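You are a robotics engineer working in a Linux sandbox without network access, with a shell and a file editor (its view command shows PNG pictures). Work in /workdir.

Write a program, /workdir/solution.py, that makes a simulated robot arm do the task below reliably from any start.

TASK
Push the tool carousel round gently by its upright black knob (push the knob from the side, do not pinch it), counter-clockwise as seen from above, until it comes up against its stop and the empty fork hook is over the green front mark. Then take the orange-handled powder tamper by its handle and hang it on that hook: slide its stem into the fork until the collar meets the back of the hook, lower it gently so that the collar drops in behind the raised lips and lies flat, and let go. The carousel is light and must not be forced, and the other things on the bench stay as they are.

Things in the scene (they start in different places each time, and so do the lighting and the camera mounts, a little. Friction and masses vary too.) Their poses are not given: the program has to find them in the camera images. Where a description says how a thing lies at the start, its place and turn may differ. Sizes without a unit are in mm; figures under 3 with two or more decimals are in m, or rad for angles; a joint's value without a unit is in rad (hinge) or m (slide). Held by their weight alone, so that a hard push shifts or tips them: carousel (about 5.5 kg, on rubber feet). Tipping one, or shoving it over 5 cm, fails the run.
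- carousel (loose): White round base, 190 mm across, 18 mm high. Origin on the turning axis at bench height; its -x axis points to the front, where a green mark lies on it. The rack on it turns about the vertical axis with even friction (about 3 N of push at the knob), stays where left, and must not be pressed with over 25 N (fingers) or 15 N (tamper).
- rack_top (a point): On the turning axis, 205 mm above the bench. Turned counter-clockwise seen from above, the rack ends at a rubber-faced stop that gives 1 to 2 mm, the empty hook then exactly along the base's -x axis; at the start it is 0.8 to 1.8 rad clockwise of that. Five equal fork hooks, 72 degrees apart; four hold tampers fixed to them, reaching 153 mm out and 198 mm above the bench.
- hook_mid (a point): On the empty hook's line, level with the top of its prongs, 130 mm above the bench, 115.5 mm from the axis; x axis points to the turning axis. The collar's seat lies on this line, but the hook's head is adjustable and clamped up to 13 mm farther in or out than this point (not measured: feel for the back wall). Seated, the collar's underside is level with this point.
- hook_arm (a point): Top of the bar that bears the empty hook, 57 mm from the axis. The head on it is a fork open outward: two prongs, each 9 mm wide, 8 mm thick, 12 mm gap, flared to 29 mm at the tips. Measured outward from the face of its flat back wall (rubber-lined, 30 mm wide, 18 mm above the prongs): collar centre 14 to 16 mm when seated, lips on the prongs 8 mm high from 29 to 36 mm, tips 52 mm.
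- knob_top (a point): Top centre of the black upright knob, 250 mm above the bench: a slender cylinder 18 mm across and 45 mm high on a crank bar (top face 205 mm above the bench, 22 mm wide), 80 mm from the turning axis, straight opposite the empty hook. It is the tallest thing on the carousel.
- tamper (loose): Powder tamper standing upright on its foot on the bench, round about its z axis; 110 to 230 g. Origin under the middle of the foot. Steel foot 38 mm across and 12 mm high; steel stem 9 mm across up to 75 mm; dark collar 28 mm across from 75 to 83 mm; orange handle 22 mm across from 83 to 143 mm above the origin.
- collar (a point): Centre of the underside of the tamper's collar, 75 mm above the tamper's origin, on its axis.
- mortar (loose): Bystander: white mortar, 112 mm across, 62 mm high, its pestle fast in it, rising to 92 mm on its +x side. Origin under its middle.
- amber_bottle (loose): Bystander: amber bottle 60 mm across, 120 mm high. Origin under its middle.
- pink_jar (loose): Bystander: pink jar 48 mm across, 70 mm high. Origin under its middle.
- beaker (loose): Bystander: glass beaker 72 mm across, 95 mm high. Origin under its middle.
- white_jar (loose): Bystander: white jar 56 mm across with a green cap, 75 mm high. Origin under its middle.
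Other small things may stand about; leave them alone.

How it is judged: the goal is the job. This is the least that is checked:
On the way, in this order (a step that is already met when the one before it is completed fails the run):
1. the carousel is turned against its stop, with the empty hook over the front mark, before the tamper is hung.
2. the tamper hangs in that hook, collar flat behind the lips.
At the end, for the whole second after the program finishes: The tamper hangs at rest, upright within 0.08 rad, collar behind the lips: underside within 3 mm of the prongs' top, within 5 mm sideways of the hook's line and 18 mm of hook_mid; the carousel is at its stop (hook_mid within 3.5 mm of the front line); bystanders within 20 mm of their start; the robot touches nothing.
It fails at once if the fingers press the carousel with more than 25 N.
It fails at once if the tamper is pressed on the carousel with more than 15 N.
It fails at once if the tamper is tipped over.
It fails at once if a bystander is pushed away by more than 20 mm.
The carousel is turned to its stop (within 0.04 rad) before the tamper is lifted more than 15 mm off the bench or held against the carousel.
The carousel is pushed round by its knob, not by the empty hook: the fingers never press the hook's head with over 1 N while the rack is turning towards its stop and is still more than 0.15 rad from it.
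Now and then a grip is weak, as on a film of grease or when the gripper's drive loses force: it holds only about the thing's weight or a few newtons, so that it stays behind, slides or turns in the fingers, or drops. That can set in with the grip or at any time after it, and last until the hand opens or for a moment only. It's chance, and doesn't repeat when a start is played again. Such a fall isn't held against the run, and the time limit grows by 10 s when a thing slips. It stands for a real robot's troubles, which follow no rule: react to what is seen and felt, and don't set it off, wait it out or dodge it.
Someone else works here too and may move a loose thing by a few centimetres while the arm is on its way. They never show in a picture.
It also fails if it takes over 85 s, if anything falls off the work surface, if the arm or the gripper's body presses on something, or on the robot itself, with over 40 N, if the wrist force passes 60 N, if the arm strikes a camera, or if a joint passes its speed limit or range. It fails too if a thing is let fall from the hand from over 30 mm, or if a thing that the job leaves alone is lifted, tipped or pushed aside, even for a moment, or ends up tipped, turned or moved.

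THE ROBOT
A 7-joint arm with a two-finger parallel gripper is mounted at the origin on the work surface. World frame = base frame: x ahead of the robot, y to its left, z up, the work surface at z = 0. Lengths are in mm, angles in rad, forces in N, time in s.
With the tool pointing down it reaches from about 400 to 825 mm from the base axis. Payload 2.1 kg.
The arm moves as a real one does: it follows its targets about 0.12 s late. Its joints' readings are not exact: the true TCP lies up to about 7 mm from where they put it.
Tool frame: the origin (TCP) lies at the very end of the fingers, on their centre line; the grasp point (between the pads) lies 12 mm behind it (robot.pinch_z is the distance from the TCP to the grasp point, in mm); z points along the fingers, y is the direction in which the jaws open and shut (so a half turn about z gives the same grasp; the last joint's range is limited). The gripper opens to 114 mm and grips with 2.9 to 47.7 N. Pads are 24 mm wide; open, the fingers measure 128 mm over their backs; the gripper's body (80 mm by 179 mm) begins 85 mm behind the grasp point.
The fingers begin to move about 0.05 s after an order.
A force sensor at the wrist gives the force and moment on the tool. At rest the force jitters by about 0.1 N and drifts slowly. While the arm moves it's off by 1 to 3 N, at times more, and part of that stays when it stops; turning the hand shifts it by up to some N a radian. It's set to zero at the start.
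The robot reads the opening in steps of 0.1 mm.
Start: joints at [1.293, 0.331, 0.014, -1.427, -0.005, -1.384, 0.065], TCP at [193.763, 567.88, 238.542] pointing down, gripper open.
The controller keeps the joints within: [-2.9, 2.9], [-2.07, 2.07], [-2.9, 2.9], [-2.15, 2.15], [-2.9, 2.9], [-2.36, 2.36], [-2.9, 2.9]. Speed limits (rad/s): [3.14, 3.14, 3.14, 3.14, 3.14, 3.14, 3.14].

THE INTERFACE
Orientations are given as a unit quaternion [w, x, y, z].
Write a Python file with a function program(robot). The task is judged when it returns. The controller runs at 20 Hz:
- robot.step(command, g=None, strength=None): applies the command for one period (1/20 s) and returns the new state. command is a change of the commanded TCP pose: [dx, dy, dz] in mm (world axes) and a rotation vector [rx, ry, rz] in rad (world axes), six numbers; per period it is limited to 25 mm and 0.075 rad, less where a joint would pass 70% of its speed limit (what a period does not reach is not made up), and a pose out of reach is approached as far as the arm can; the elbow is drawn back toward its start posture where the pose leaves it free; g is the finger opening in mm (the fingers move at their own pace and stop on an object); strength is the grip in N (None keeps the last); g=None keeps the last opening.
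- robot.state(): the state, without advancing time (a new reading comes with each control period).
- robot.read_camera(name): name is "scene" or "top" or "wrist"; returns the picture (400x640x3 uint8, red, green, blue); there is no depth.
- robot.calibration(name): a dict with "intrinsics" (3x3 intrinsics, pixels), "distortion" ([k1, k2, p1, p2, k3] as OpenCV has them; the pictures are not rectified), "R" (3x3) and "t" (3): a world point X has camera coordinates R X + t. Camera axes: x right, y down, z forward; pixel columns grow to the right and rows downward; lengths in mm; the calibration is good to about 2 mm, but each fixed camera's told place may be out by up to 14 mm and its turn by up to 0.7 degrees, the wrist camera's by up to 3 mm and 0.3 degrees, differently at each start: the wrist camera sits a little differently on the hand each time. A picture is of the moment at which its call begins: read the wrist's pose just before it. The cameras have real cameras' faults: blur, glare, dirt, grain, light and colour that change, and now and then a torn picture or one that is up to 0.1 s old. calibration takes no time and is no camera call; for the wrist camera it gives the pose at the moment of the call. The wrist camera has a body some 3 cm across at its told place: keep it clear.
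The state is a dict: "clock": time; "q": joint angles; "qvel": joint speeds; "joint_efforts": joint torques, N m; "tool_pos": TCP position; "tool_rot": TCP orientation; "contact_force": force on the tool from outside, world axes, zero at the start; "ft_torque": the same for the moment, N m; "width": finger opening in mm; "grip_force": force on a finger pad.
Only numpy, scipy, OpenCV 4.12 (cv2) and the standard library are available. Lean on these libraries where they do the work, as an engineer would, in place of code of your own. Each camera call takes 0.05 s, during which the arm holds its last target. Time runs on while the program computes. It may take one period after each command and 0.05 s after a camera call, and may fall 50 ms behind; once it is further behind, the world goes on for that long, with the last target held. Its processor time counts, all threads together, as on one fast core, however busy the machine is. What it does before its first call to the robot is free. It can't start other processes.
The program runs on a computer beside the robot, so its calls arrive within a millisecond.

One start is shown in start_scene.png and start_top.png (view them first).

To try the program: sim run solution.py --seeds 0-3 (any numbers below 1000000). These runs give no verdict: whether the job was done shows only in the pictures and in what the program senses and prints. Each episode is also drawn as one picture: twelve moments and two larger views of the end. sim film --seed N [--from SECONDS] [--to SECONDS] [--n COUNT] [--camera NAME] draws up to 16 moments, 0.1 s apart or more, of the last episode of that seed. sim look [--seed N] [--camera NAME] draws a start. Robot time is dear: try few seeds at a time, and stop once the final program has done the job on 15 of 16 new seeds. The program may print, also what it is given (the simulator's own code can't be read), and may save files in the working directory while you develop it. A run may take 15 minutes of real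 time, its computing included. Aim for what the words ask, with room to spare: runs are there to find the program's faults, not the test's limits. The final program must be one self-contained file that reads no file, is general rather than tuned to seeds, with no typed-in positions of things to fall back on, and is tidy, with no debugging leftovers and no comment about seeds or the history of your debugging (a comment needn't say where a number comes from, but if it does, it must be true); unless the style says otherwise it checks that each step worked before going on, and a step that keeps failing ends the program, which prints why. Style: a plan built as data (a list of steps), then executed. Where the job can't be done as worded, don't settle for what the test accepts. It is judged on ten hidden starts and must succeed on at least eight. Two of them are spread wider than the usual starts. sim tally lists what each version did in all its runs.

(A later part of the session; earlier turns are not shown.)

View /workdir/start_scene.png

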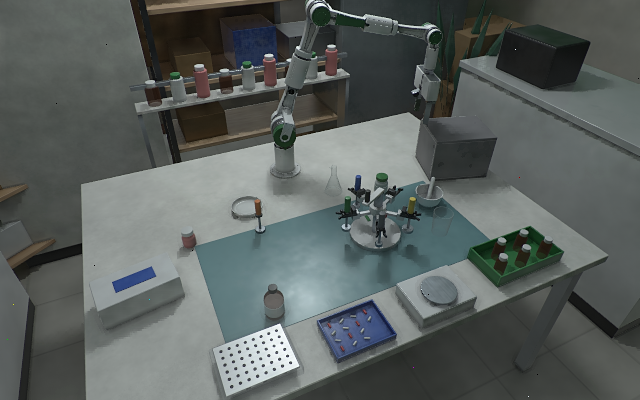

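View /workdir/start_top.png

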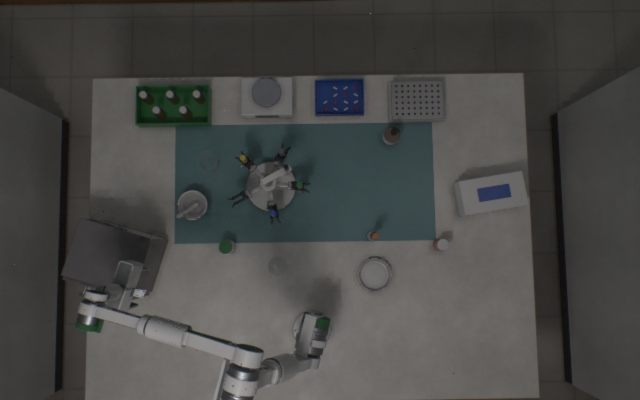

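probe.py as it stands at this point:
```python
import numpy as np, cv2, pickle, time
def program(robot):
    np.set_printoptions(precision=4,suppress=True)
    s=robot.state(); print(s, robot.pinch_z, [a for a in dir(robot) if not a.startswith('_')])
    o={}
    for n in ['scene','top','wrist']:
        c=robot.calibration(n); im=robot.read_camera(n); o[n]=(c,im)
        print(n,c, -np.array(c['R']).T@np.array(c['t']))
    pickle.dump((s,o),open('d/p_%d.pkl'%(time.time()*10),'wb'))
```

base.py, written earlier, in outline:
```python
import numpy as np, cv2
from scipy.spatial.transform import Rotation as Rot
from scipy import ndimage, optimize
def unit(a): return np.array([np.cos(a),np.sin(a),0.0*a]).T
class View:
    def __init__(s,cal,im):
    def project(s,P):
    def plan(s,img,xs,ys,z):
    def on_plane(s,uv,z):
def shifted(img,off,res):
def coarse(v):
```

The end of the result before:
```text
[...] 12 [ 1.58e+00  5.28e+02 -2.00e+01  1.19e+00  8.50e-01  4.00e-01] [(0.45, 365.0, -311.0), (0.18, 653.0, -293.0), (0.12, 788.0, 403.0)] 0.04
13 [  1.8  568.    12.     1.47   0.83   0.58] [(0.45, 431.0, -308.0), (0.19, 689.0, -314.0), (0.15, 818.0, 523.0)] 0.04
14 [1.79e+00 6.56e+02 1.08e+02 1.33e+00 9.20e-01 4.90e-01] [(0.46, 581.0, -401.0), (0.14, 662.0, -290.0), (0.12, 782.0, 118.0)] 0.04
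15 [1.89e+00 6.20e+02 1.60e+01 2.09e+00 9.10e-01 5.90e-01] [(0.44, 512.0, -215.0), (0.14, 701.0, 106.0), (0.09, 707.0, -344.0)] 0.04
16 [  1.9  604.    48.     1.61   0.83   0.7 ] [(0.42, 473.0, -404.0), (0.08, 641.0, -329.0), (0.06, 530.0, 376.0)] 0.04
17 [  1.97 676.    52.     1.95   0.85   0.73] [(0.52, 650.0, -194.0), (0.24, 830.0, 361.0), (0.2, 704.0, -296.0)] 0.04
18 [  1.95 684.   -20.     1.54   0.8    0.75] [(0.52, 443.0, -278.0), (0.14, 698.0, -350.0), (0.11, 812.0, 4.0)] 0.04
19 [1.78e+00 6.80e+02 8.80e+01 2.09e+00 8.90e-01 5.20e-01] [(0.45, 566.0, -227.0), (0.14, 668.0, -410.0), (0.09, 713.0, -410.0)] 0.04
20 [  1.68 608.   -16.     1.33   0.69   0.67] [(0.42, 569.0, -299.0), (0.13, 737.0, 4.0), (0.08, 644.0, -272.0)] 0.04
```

```bash
cd /workdir; (cat base.py; cat <<'E'
import pickle,time
def down(yaw): return Rot.from_euler('z',yaw)*Rot.from_euler('x',np.pi)
def program(robot):
    np.set_printoptions(precision=2,suppress=True,linewidth=150)
    log=[];views=[]
    def pose():
        s=robot.state(); return s['tool_pos'].copy(),Rot.from_quat(s['tool_rot'],scalar_first=True)
    def step(c,**k):
        s=robot.step(c,**k); log.append((np.array(c),s))
    def move(p,yaw,v=300,g=None):
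        p0,r0=pose(); d=np.array(p)-p0; w=(down(yaw)*r0.inv()).as_rotvec()
        n=int(20*1.9*max(np.linalg.norm(d)/v,np.linalg.norm(w)/1.2,.25))+1
        t=np.linspace(0,1,n+1); u=10*t**3-15*t**4+6*t**5
        for du in np.diff(u): step(np.r_[d*du,w*du],g=g)
        for i in range(8): step(np.zeros(6))
        s=robot.state(); print('%.1f'%s['clock'],s['tool_pos']-p,(down(yaw)*pose()[1].inv()).as_rotvec()*57,s['q'],s['contact_force'])
    def snap(n,tag):
        s=robot.state(); c=robot.calibration(n); im=robot.read_camera(n); views.append((tag,c,im,s)); return View(c,im)
    v=snap('top','top'); snap('scene','scene')
    _,cx,cy,h,_,_=coarse(v); _,tx,ty=orange(v)[0]; print(cx,cy,h,tx,ty)
    move(pose()[0]+[60,-40,130],1.1)
    move([cx-50,cy,370],0);snap('wrist','a')
    move([cx-130,cy,300],0);snap('wrist','b')
    k=np.array([cx,cy,0])+80*unit(h+np.pi-.4)
    move([k[0],k[1],300],h-np.pi-.4,g=0);snap('wrist','c');snap('scene','cs')
    k=np.array([cx,cy,0])+150*unit(h+PITCH)
    move([k[0],k[1],290],h+PITCH-np.pi,g=60);snap('wrist','d')
    move([tx,ty,290],0);snap('wrist','e')
    move([tx,ty,190],0);snap('wrist','f')
    pickle.dump((views,log),open('d/w_%d.pkl'%(time.time()*10),'wb'))
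E
) > probe.py; sim run probe.py --seeds 8-11; ls d pics
```

```text
seed 8: ran (16.55 s)
  peaks (forces smoothed over 0.04 s; joint_speed as a share of its limit): {'wrist_N': 1.29, 'joint_speed': 0.36}
  printed:
    612.0 152.0 2.443460952792061 482.0 -269.0
    1.4 [ 2.57 -0.41  4.26] [-0.11  0.38  0.04] [ 1.19  0.29 -0.01 -1.2  -0.   -1.65  0.09] [-0.33  0.29 -0.23]
    5.0 [1.07 0.63 0.78] [ 0.01  0.1  -0.02] [ 0.46  0.32 -0.19 -1.17  0.06 -1.66  0.29] [-1.    2.69 -0.18]
    6.1 [ 0.23  0.63 -0.29] [-0.06  0.14 -0.05] [ 0.51  0.14 -0.15 -1.54  0.02 -1.47  0.36] [-1.15  2.37  0.04]
    8.3 [ 0.26 -0.41 -1.15] [-0.1  -0.17  0.06] [ 0.26  0.46 -0.14 -1.12  0.06 -1.57  1.24] [ 1.11  4.24 -0.22]
    11.4 [-1.89 -0.58  0.44] [ 0.05  0.03 -0.04] [ 0.21  0.08  0.02 -1.62 -0.   -1.45 -0.33] [-0.82  1.6  -0.26]
    14.1 [ 2.01 -0.08 -0.51] [ 0.   -0.03 -0.  ] [-0.3   0.25 -0.18 -1.43  0.05 -1.47 -0.48] [-1.09  3.02 -0.21]
    15.2 [-1.28  0.31  0.28] [-0.02  0.01  0.03] [-0.33  0.28 -0.14 -1.61  0.04 -1.25 -0.48] [-0.93  2.68  0.09]
seed 9: ran (17.5 s)
  peaks (forces smoothed over 0.04 s; joint_speed as a share of its limit): {'wrist_N': 1.09, 'joint_speed': 0.36}
  printed:
    560.0 -48.0 2.0943951023931957 452.0 -341.0
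    1.4 [ 2.57 -0.41  4.26] [-0.11  0.38  0.04] [ 1.19  0.29 -0.01 -1.2  -0.   -1.65  0.09] [-0.34 -0.23 -0.13]
    5.8 [1.04 0.16 1.03] [ 0.03  0.12 -0.02] [ 0.22  0.18 -0.29 -1.34  0.05 -1.63 -0.06] [-1.26 -0.86 -0.38]
    7.0 [ 0.95  1.49 -0.47] [-0.01  0.14 -0.18] [ 0.21 -0.01 -0.23 -1.69 -0.   -1.46 -0.02] [-1.34 -1.07 -0.14]
    9.8 [-0.24 -1.96 -0.52] [-0.14 -0.04  0.25] [-0.03  0.31 -0.17 -1.33  0.06 -1.51  1.25] [-2.6  -0.09 -0.05]
    12.9 [-1.42  0.09 -0.3 ] [ 0.07  0.01 -0.06] [-0.04 -0.06 -0.06 -1.76 -0.   -1.44 -0.31] [-1.   -1.2   0.05]
    15.1 [ 1.28 -0.27 -0.76] [-0.02 -0.07  0.  ] [-0.46  0.28 -0.16 -1.4   0.04 -1.47 -0.61] [-1.26 -0.88 -0.09]
    16.1 [-1.12  0.29  0.94] [0.02 0.07 0.04] [-0.49  0.31 -0.12 -1.58  0.04 -1.26 -0.61] [-1.41 -1.1  -0.08]
seed 10: ran (18.7 s)
  peaks (forces smoothed over 0.04 s; joint_speed as a share of its limit): {'wrist_N': 1.15, 'joint_speed': 0.35}
  printed:
    596.0 -72.0 1.6057029118347832 431.0 -317.0
    1.4 [ 2.57 -0.41  4.26] [-0.11  0.38  0.04] [ 1.19  0.29 -0.01 -1.2  -0.   -1.65  0.09] [-0.09 -0.04 -0.15]
    6.1 [0.86 0.12 0.93] [ 0.03  0.09 -0.02] [ 0.13  0.26 -0.26 -1.25  0.06 -1.64 -0.11] [ 0.44  0.52 -0.27]
    7.2 [ 0.79  0.31 -0.39] [ 0.01  0.15 -0.05] [ 0.13  0.08 -0.21 -1.6   0.02 -1.46 -0.09] [ 0.68  0.42 -0.19]
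    10.8 [ 0.11 -0.47  0.19] [-0.13  0.13  0.06] [-0.07  0.32 -0.17 -1.32  0.05 -1.51  1.7 ] [ 1.64 -0.6   0.29]
    13.9 [-1.51  0.13 -0.24] [ 0.05  0.   -0.07] [ 0.01  0.    0.   -1.7  -0.   -1.44  0.29] [1.07 0.54 0.03]
    16.2 [ 1.63 -0.21 -0.85] [-0.02 -0.07  0.01] [-0.43  0.21 -0.16 -1.48  0.03 -1.46 -0.59] [ 0.75  0.4  -0.21]
    17.4 [-0.84  0.27  1.1 ] [0.03 0.1  0.04] [-0.46  0.24 -0.13 -1.66  0.03 -1.24 -0.59] [0.71 0.42 0.02]
seed 11: ran (19.4 s)
  peaks (forces smoothed over 0.04 s; joint_speed as a share of its limit): {'wrist_N': 1.1, 'joint_speed': 0.41}
  printed:
    508.0 0.0 1.1868238913561442 344.0 -296.0
    1.4 [ 2.57 -0.41  4.26] [-0.11  0.38  0.04] [ 1.19  0.29 -0.01 -1.2  -0.   -1.65  0.09] [-0.08 -0.19 -0.14]
    5.5 [1.17 0.24 1.15] [ 0.02  0.14 -0.01] [ 0.39  0.06 -0.32 -1.46  0.02 -1.62  0.07] [-0.79  0.6   0.03]
    6.6 [ 0.55  0.37 -0.55] [ 0.01  0.14 -0.05] [ 0.37 -0.13 -0.23 -1.79 -0.03 -1.47  0.14] [-0.62  0.74 -0.05]
    10.8 [-0.83 -0.25 -0.2 ] [-0.13  0.1   0.07] [ 0.06  0.02 -0.11 -1.66  0.   -1.46  2.31] [ 0.51  1.56 -0.06]
    13.9 [-0.9  -0.14  0.35] [-0.05  0.04 -0.07] [ 0.34 -0.1  -0.01 -1.79 -0.   -1.45  1.03] [-0.6   1.23 -0.17]
    16.9 [ 2.12 -0.66  0.81] [ 0.13  0.08 -0.  ] [-0.27  0.07 -0.37 -1.64  0.02 -1.44 -0.64] [-0.86  0.67  0.01]
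    18.1 [-1.06  0.66 -1.1 ] [-0.1  -0.11  0.02] [-0.36  0.11 -0.29 -1.83  0.03 -1.21 -0.66] [-0.78  0.5   0.2 ]
seed 8 drawn, picture: /workdir/pics/film_5_8.png
seed 9 drawn, picture: /workdir/pics/film_5_9.png
seed 10 drawn, picture: /workdir/pics/film_5_10.png
seed 11 drawn, picture: /workdir/pics/film_5_11.png
4 run
d:
m.png
p_17992172118.pkl
w_17992173685.pkl
w_17992173692.pkl
w_17992173699.pkl
w_17992173708.pkl
z.png

pics:
film_5_10.png
film_5_11.png
film_5_8.png
film_5_9.png
look_1.png
look_10.png
look_11.png
look_12.png
look_13.png
look_14.png
look_15.png
look_16.png
look_17.png
look_18.png
look_19.png
look_2.png
look_20.png
look_3.png
look_4.png
look_5.png
look_6.png
look_7.png
look_8.png
look_9.png
```

```bash
cd /workdir; python3 -c "
import cv2,numpy as np,pickle,glob
R=[]
for f in sorted(glob.glob('d/w_*')):
    v,l=pickle.load(open(f,'rb')); d={t:im[...,::-1] for t,c,im,s in v}
    R.append(d)
cv2.imwrite('d/m.png',np.vstack([np.hstack([d[k] for k in 'abc']) for d in R]))
cv2.imwrite('d/z.png',np.vstack([np.hstack([d[k] for k in 'def']) for d in R]))
"
```

View /workdir/d/m.png

View /workdir/d/z.png

View /workdir/pics/film_5_10.png

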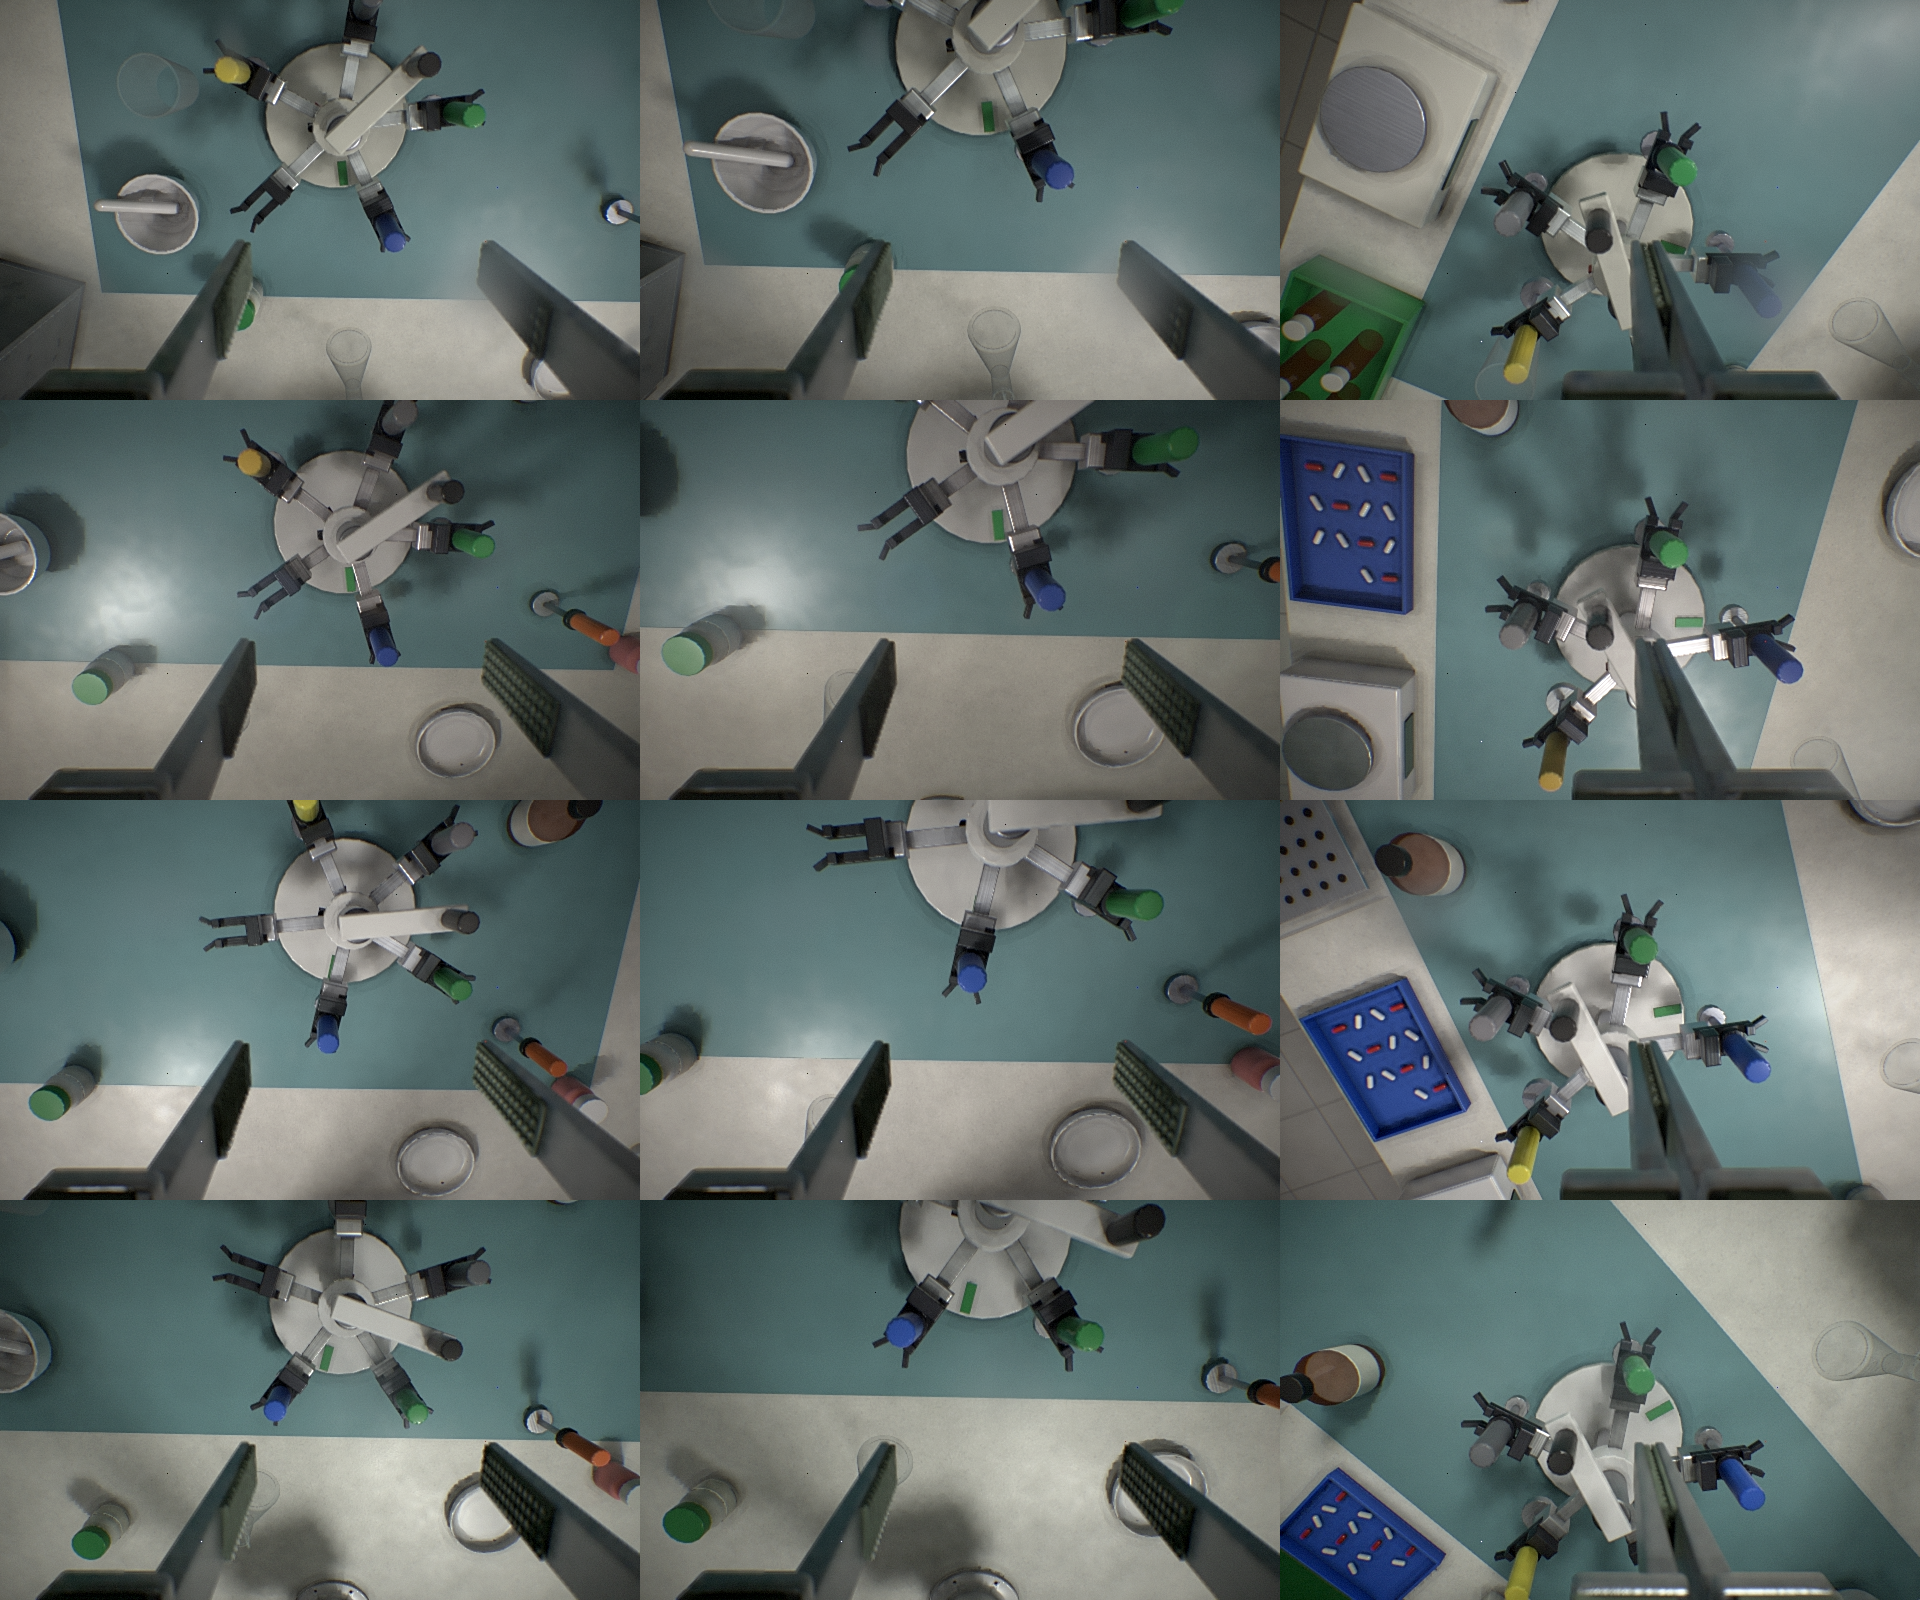

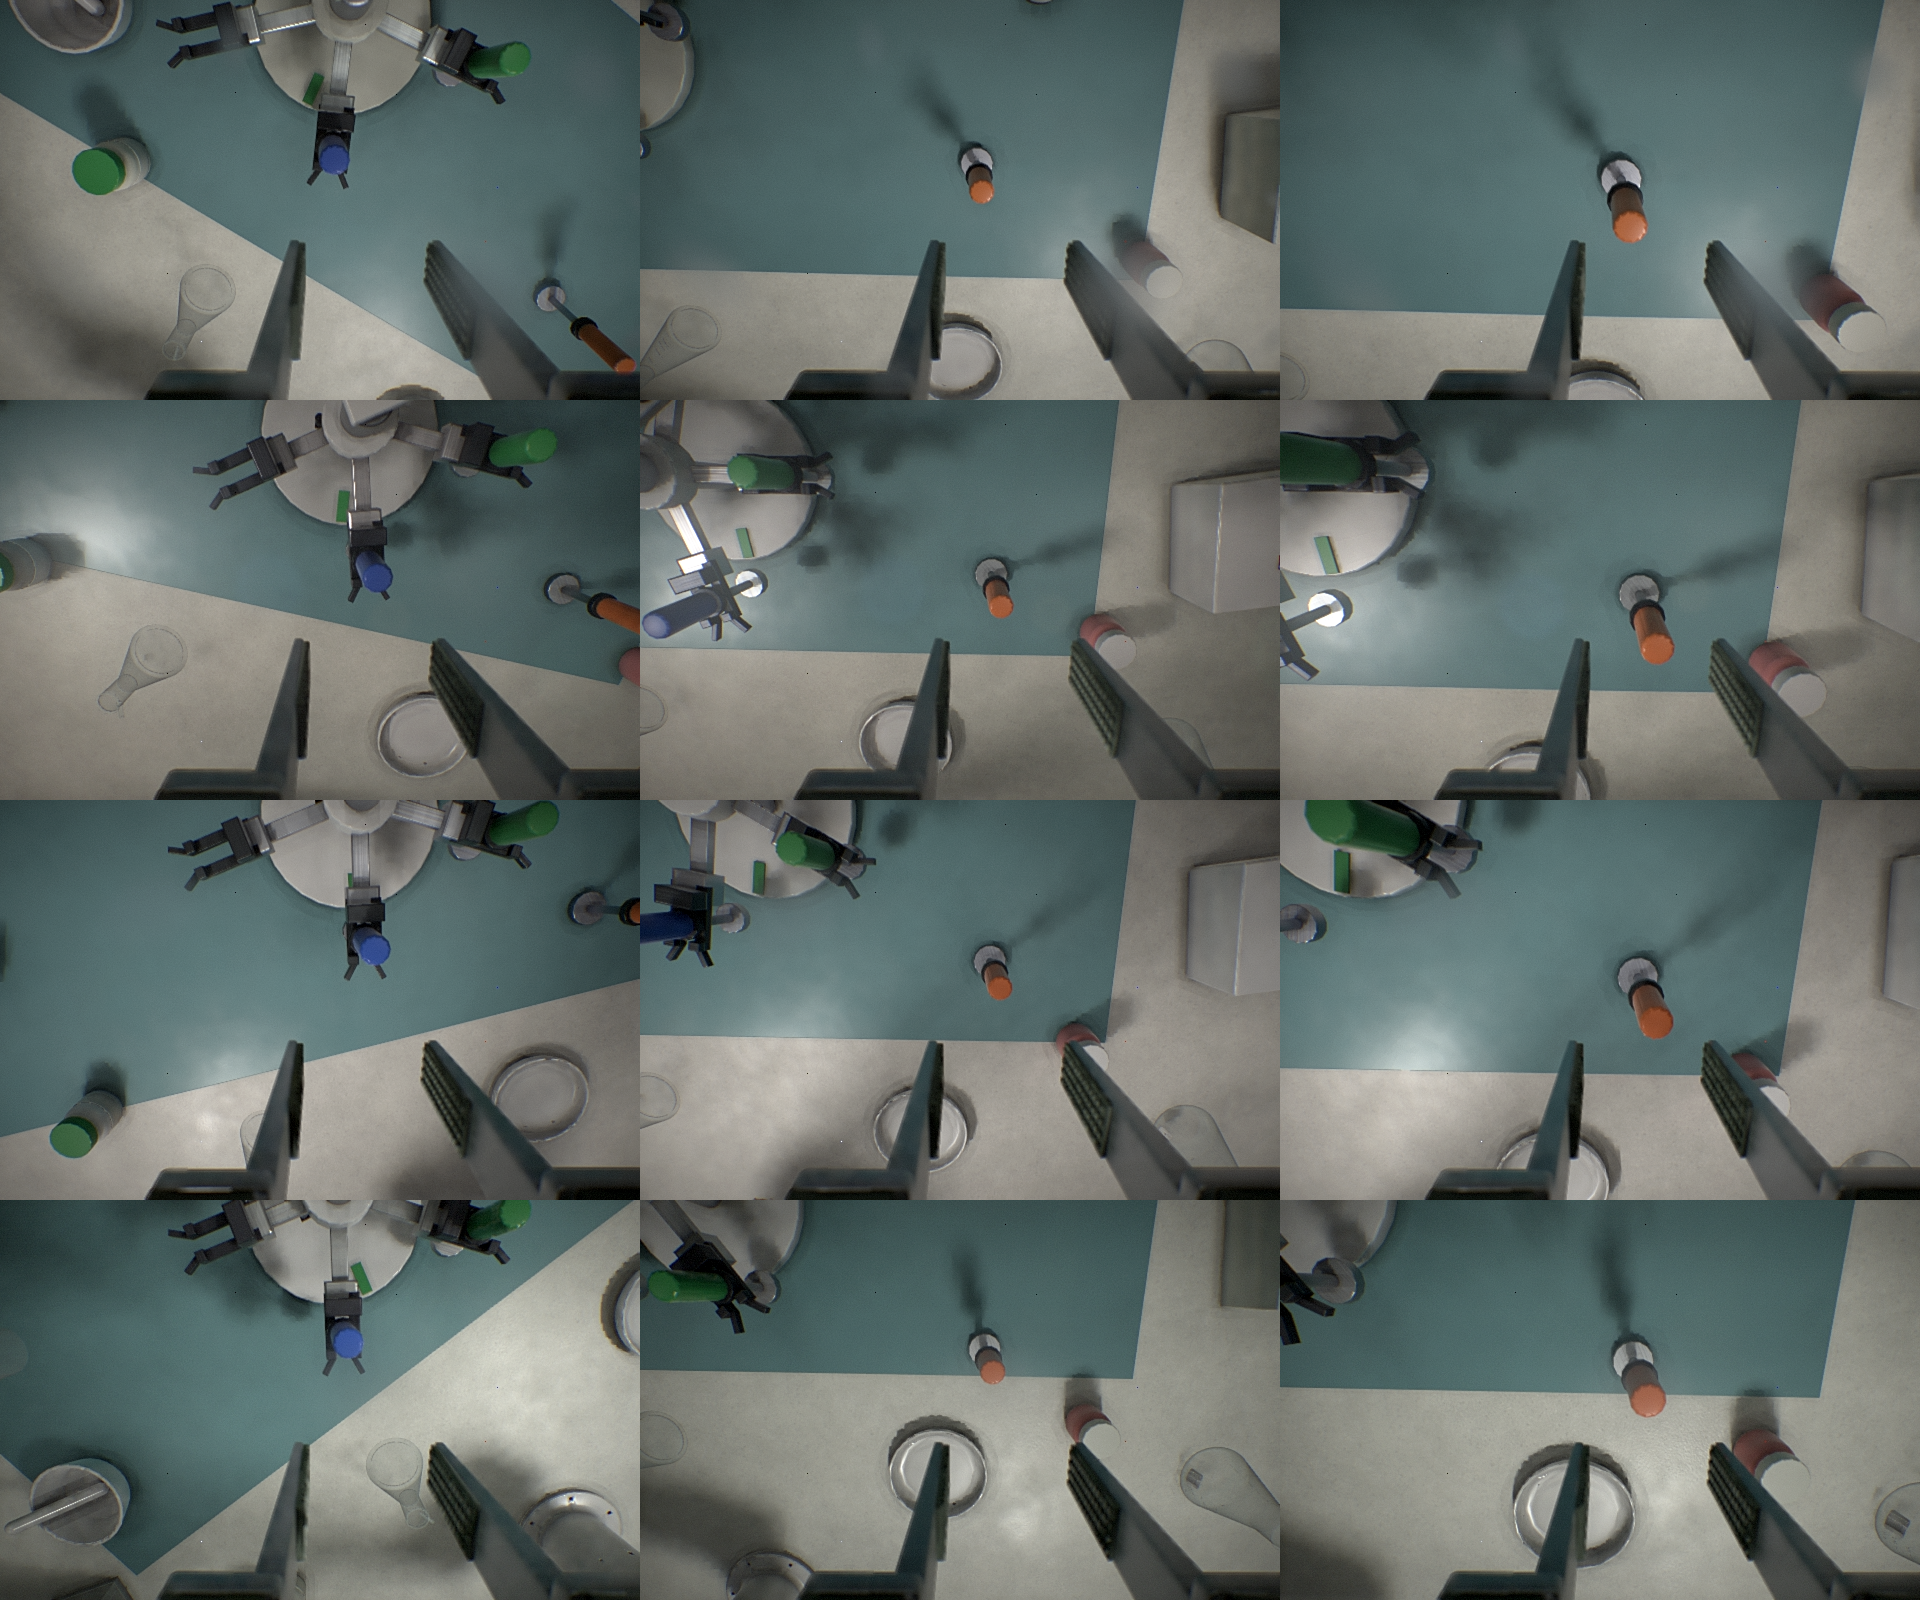

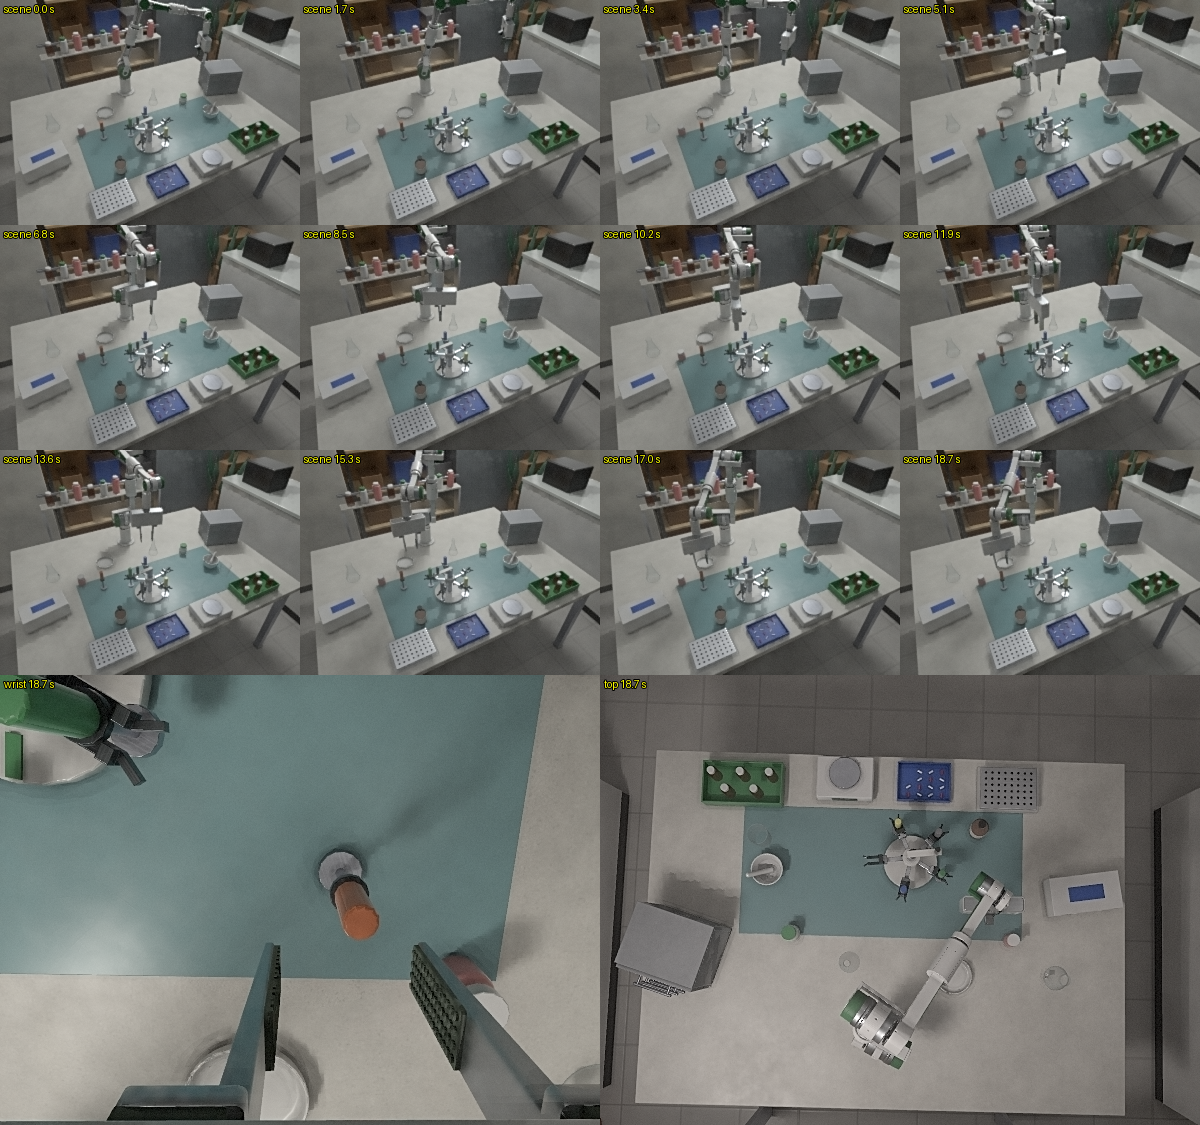

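```bash
cd /workdir; cat > t1.py <<'E'
from base import *
import pickle,glob
np.set_printoptions(precision=2,suppress=True,linewidth=150)
out=[]
for f in sorted(glob.glob('d/w_*')):
    v,l=pickle.load(open(f,'rb')); d={t:(View(c,im),s) for t,c,im,s in v}
    for k in 'ace':
        V,s=d[k]; Rt=Rot.from_quat(s['tool_rot'],scalar_first=True).as_matrix()
        print(k,Rt.T@(V.eye-s['tool_pos']),Rot.from_matrix(V.R@Rt).as_rotvec()*57.3,V.K.ravel()[[0,2,5]],V.project(s['tool_pos']+Rt@[12,0,0]))
    out.append(np.hstack([cv2.resize(d['b'][0].im[:200,150:470,::-1],None,fx=3,fy=3,interpolation=cv2.INTER_CUBIC),cv2.resize(d['d'][0].im[:200,130:450,::-1],None,fx=3,fy=3,interpolation=cv2.INTER_CUBIC)]))
cv2.imwrite('d/m.png',np.vstack(out[:3]))
for c,s in l[95:175]: print('%.2f'%s['clock'],c[:3],s['tool_pos'],s['contact_force'],s['ft_torque'])
E
python3 t1.py
```

View /workdir/d/m.png

```text
a [  79.84  -22.57 -178.15] [ 12.49  12.39 -89.44] [388.8  320.45 201.48] [366.28 235.36]
c [  79.84  -22.57 -178.15] [ 12.49  12.39 -89.44] [388.8  320.45 201.48] [366.28 235.36]
e [  79.84  -22.57 -178.15] [ 12.49  12.39 -89.44] [388.8  320.45 201.48] [366.27 235.36]
a [  79.83  -22.57 -178.16] [ 12.49  12.39 -89.44] [388.8  320.45 201.48] [366.28 235.35]
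c [  79.83  -22.57 -178.16] [ 12.49  12.39 -89.44] [388.8  320.45 201.48] [366.28 235.35]
e [  79.83  -22.57 -178.16] [ 12.49  12.39 -89.44] [388.8  320.45 201.48] [366.28 235.35]
a [  79.83  -22.57 -178.15] [ 12.49  12.39 -89.44] [388.8  320.45 201.48] [366.28 235.36]
c [  79.83  -22.57 -178.15] [ 12.49  12.39 -89.44] [388.8  320.45 201.48] [366.28 235.36]
e [  79.84  -22.57 -178.15] [ 12.49  12.39 -89.44] [388.8  320.45 201.48] [366.28 235.36]
a [  79.84  -22.57 -178.15] [ 12.49  12.39 -89.44] [388.8  320.45 201.48] [366.29 235.36]
c [  79.83  -22.57 -178.15] [ 12.49  12.39 -89.44] [388.8  320.45 201.48] [366.29 235.36]
e [  79.84  -22.57 -178.15] [ 12.49  12.39 -89.44] [388.8  320.45 201.48] [366.29 235.36]
4.90 [ 0.18 -0.47  0.  ] [457.16   4.05 370.17] [-1.    0.99 -0.14] [-0.03 -0.    0.03]
4.95 [ 0.1  -0.25  0.  ] [457.52   2.52 370.21] [-0.58  0.55 -0.3 ] [-0.   -0.    0.01]
5.00 [ 0.04 -0.09  0.  ] [457.82   1.04 370.15] [-0.8   0.09 -0.04] [-0.02 -0.02  0.02]
5.05 [ 0.01 -0.01  0.  ] [458.09  -0.02 370.14] [-0.99  0.34  0.01] [-0.03  0.    0.01]
5.10 [0. 0. 0.] [458.48   0.08 370.01] [-1.14  0.52  0.06] [-0.02  0.    0.01]
5.15 [0. 0. 0.] [458.85   0.3  369.98] [-0.96  0.78  0.17] [-0.03  0.    0.02]
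5.20 [0. 0. 0.] [459.15   0.39 370.07] [-0.81  0.71 -0.09] [-0.02 -0.02  0.01]
5.25 [0. 0. 0.] [459.37   0.4  370.42] [-0.74  0.51 -0.12] [-0.03 -0.01  0.  ]
5.30 [0. 0. 0.] [459.51   0.36 370.87] [-0.84  0.67 -0.06] [-0.03 -0.02  0.01]
5.35 [0. 0. 0.] [459.58   0.32 371.24] [-0.81  0.71  0.01] [-0.03 -0.02  0.01]
5.40 [0. 0. 0.] [459.4    0.27 371.26] [-0.74  0.6   0.1 ] [-0.01  0.01  0.01]
5.45 [0. 0. 0.] [459.17   0.24 371.15] [-0.79  0.6   0.03] [-0.03 -0.02  0.02]
5.55 [-0.26 -0.   -0.23] [458.71   0.16 370.89] [-0.81  0.72 -0.05] [-0.02 -0.01  0.02]
5.60 [-1.62 -0.   -1.42] [458.4    0.12 370.67] [-0.73  0.49  0.15] [-0.02 -0.01  0.01]
5.65 [-3.74 -0.01 -3.28] [457.39   0.07 369.92] [-0.61  0.82  0.05] [-0.01 -0.02  0.01]
5.70 [-6.09 -0.02 -5.34] [455.59   0.02 368.09] [-0.6  -0.12  0.37] [-0.03 -0.04  0.01]
5.75 [-8.23 -0.02 -7.22] [451.91   0.06 364.72] [-0.57  0.06  0.64] [-0.03 -0.06  0.02]
5.80 [-9.83 -0.02 -8.63] [446.24  -0.18 359.7 ] [-0.15 -0.11  0.25] [-0.02 -0.05  0.  ]
5.85 [-10.69  -0.03  -9.38] [438.59  -0.82 353.13] [-0.24 -0.36  0.68] [-0.04 -0.03  0.01]
5.90 [-10.69  -0.03  -9.38] [429.41  -1.07 345.31] [0.   0.89 0.45] [-0.03 -0.03  0.01]
5.95 [-9.83 -0.02 -8.63] [419.32  -1.21 336.72] [-0.26  0.52 -0.06] [-0.02 -0.01  0.01]
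6.00 [-8.23 -0.02 -7.22] [408.87  -1.52 327.93] [-0.59  0.64 -1.04] [-0.   -0.01  0.02]
6.05 [-6.09 -0.02 -5.34] [398.3   -2.78 319.78] [-0.94 -0.13 -0.82] [-0.04  0.    0.01]
6.10 [-3.74 -0.01 -3.28] [388.27  -3.99 312.76] [-2.92  0.12  0.31] [-0.04  0.15 -0.  ]
6.15 [-1.62 -0.   -1.42] [382.33  -4.36 307.31] [-0.68  0.4   0.12] [-0.04  0.01  0.01]
6.20 [-0.26 -0.   -0.23] [378.06  -4.06 303.62] [-1.53  0.5  -0.25] [-0.04  0.05  0.01]
6.25 [0. 0. 0.] [376.4   -3.31 301.55] [-0.9   0.38 -0.45] [-0.02  0.02  0.01]
6.30 [0. 0. 0.] [375.98  -2.44 300.54] [-0.86  0.41 -0.21] [-0.01 -0.    0.01]
6.35 [0. 0. 0.] [376.1   -1.59 300.05] [-0.92  0.19 -0.19] [-0.02  0.    0.02]
6.40 [0. 0. 0.] [376.69  -0.84 299.79] [-0.83  0.48 -0.05] [-0.01 -0.    0.  ]
6.45 [0. 0. 0.] [377.79  -0.21 299.64] [-1.14  0.49  0.06] [-0.03 -0.01  0.02]
6.50 [0. 0. 0.] [378.79   0.23 299.59] [-0.39  0.72 -0.09] [-0.02 -0.06  0.01]
6.55 [0. 0. 0.] [378.31   0.39 299.5 ] [-1.09  0.78  0.12] [-0.01  0.    0.  ]
6.60 [0. 0. 0.] [378.55   0.37 299.45] [-0.62  0.74 -0.05] [-0.01 -0.04  0.  ]
6.70 [ 0. -0.  0.] [378.03   0.18 299.4 ] [-0.88  0.74 -0.11] [-0.03 -0.01  0.03]
6.75 [ 0.01 -0.01  0.  ] [377.86   0.08 299.39] [-0.96  0.77  0.19] [-0.03 -0.01  0.02]
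6.80 [ 0.03 -0.02  0.  ] [377.73  -0.01 299.39] [-0.81  0.61 -0.19] [-0.02  0.    0.02]
6.85 [ 0.06 -0.05  0.  ] [377.64  -0.09 299.4 ] [-0.79  0.78 -0.08] [-0.03 -0.02  0.01]
6.90 [ 0.09 -0.07  0.  ] [377.59  -0.16 299.4 ] [-0.81  0.54  0.03] [-0.04 -0.01  0.01]
6.95 [ 0.14 -0.11  0.  ] [377.58  -0.25 299.4 ] [-0.7   0.77 -0.11] [-0.03 -0.01  0.01]
7.00 [ 0.18 -0.14  0.  ] [377.62  -0.35 299.4 ] [-0.66  0.82 -0.02] [-0.03  0.    0.02]
7.05 [ 0.24 -0.18  0.  ] [377.7   -0.47 299.41] [-0.94  0.89  0.05] [-0.03 -0.01  0.01]
7.10 [ 0.3  -0.23  0.  ] [377.83  -0.62 299.47] [-1.02  0.55  0.13] [-0.02 -0.02  0.01]
7.15 [ 0.36 -0.28  0.  ] [377.95  -0.82 299.51] [-0.79  0.85  0.15] [-0.02  0.    0.02]
7.20 [ 0.43 -0.33  0.  ] [378.08  -1.07 299.56] [-0.87  0.62  0.09] [-0.03 -0.01  0.02]
7.25 [ 0.49 -0.38  0.  ] [378.2   -1.37 299.61] [-0.63  0.95  0.15] [-0.02 -0.01  0.01]
7.30 [ 0.57 -0.44  0.  ] [378.32  -1.73 299.64] [-1.    0.43  0.08] [-0.03 -0.    0.01]
7.35 [ 0.64 -0.5   0.01] [378.49  -2.16 299.43] [-0.92  0.79 -0.45] [-0.01  0.    0.  ]
7.40 [ 0.71 -0.55  0.01] [378.72  -2.6  299.07] [-0.98  0.96 -0.17] [-0.01 -0.02  0.02]
7.45 [ 0.79 -0.61  0.01] [378.95  -3.1  298.67] [-1.03  0.89  0.12] [-0.02 -0.02  0.03]
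7.50 [ 0.86 -0.67  0.01] [379.17  -3.68 298.21] [-1.06  1.   -0.11] [-0.03 -0.02  0.01]
7.55 [ 0.94 -0.73  0.01] [379.72  -4.29 297.95] [-1.2   0.72  0.01] [-0.01 -0.02  0.01]
7.60 [ 1.01 -0.79  0.01] [380.52  -4.95 297.9 ] [-1.03  0.69 -0.08] [-0.03 -0.02  0.  ]
7.65 [ 1.09 -0.84  0.01] [381.43  -5.66 297.89] [-0.73  1.1   0.2 ] [-0.03 -0.02  0.  ]
7.70 [ 1.16 -0.9   0.01] [382.42  -6.42 297.9 ] [-1.    1.03  0.48] [-0.02 -0.02  0.02]
7.75 [ 1.23 -0.95  0.01] [383.49  -7.24 297.91] [-0.75  0.8   0.41] [-0.02 -0.    0.03]
7.80 [ 1.29 -1.    0.01] [384.63  -8.12 297.92] [-0.67  1.04  0.42] [-0.04 -0.01  0.01]
7.85 [ 1.36 -1.05  0.01] [385.83  -9.05 297.93] [-0.82  0.97  0.34] [-0.04 -0.01  0.02]
7.90 [ 1.42 -1.1   0.01] [387.11 -10.03 297.94] [-1.57  0.57  0.02] [-0.05 -0.01  0.02]
7.95 [ 1.48 -1.15  0.01] [388.45 -11.06 297.96] [-1.46  1.64  0.16] [-0.03 -0.02 -0.  ]
8.00 [ 1.53 -1.19  0.01] [389.85 -12.14 297.97] [-0.92  1.39  0.52] [-0.03 -0.03  0.02]
8.05 [ 1.58 -1.23  0.01] [391.31 -13.26 297.99] [-1.3   0.51 -0.22] [-0.03 -0.02  0.02]
8.10 [ 1.63 -1.26  0.01] [392.83 -14.43 298.  ] [-0.98  1.2   0.01] [-0.04 -0.    0.02]
8.15 [ 1.67 -1.3   0.01] [394.39 -15.64 298.02] [-0.09  1.58 -0.38] [-0.03 -0.02  0.01]
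8.20 [ 1.71 -1.33  0.01] [396.   -16.88 298.03] [-0.53  1.2  -0.11] [-0.03 -0.01  0.01]
8.25 [ 1.74 -1.35  0.01] [397.66 -18.16 298.05] [-0.94  1.26 -0.09] [-0.04  0.01  0.  ]
8.30 [ 1.77 -1.37  0.01] [399.35 -19.47 298.06] [-0.6   1.12  0.02] [-0.02 -0.01  0.02]
8.35 [ 1.79 -1.39  0.01] [401.08 -20.8  298.08] [-0.87  0.93 -0.42] [-0.04 -0.01  0.01]
8.40 [ 1.81 -1.4   0.01] [402.84 -22.15 298.1 ] [-0.69  1.32 -0.  ] [-0.05 -0.    0.01]
8.45 [ 1.82 -1.41  0.01] [404.62 -23.53 298.11] [-0.99  1.41 -0.18] [-0.05 -0.01 -0.  ]
8.50 [ 1.83 -1.42  0.01] [406.42 -24.92 298.13] [-0.3   1.26 -0.6 ] [-0.04 -0.01  0.01]
8.55 [ 1.83 -1.42  0.01] [408.23 -26.32 298.14] [-0.24  0.96  0.01] [-0.02 -0.    0.01]
8.60 [ 1.83 -1.42  0.01] [410.06 -27.72 298.16] [-0.7   0.89 -0.24] [-0.03 -0.01  0.01]
8.65 [ 1.82 -1.41  0.01] [411.88 -29.13 298.18] [-0.3   1.42  0.52] [-0.04  0.    0.  ]
8.70 [ 1.81 -1.4   0.01] [413.71 -30.54 298.19] [-0.26  1.53  0.23] [-0.03 -0.02  0.01]
8.75 [ 1.79 -1.39  0.01] [415.53 -31.95 298.21] [-0.61  1.62 -0.06] [-0.04  0.01 -0.01]
8.80 [ 1.77 -1.37  0.01] [417.33 -33.34 298.22] [-0.23  1.09  0.63] [-0.04  0.    0.01]
8.85 [ 1.74 -1.35  0.01] [419.12 -34.72 298.24] [-0.31  1.26  0.71] [-0.04 -0.    0.  ]
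8.90 [ 1.71 -1.33  0.01] [420.89 -36.09 298.25] [-0.19  1.37  0.14] [-0.04  0.    0.01]
8.95 [ 1.67 -1.3   0.01] [422.63 -37.43 298.27] [-0.52  1.16  0.27] [-0.05  0.01 -0.  ]
```

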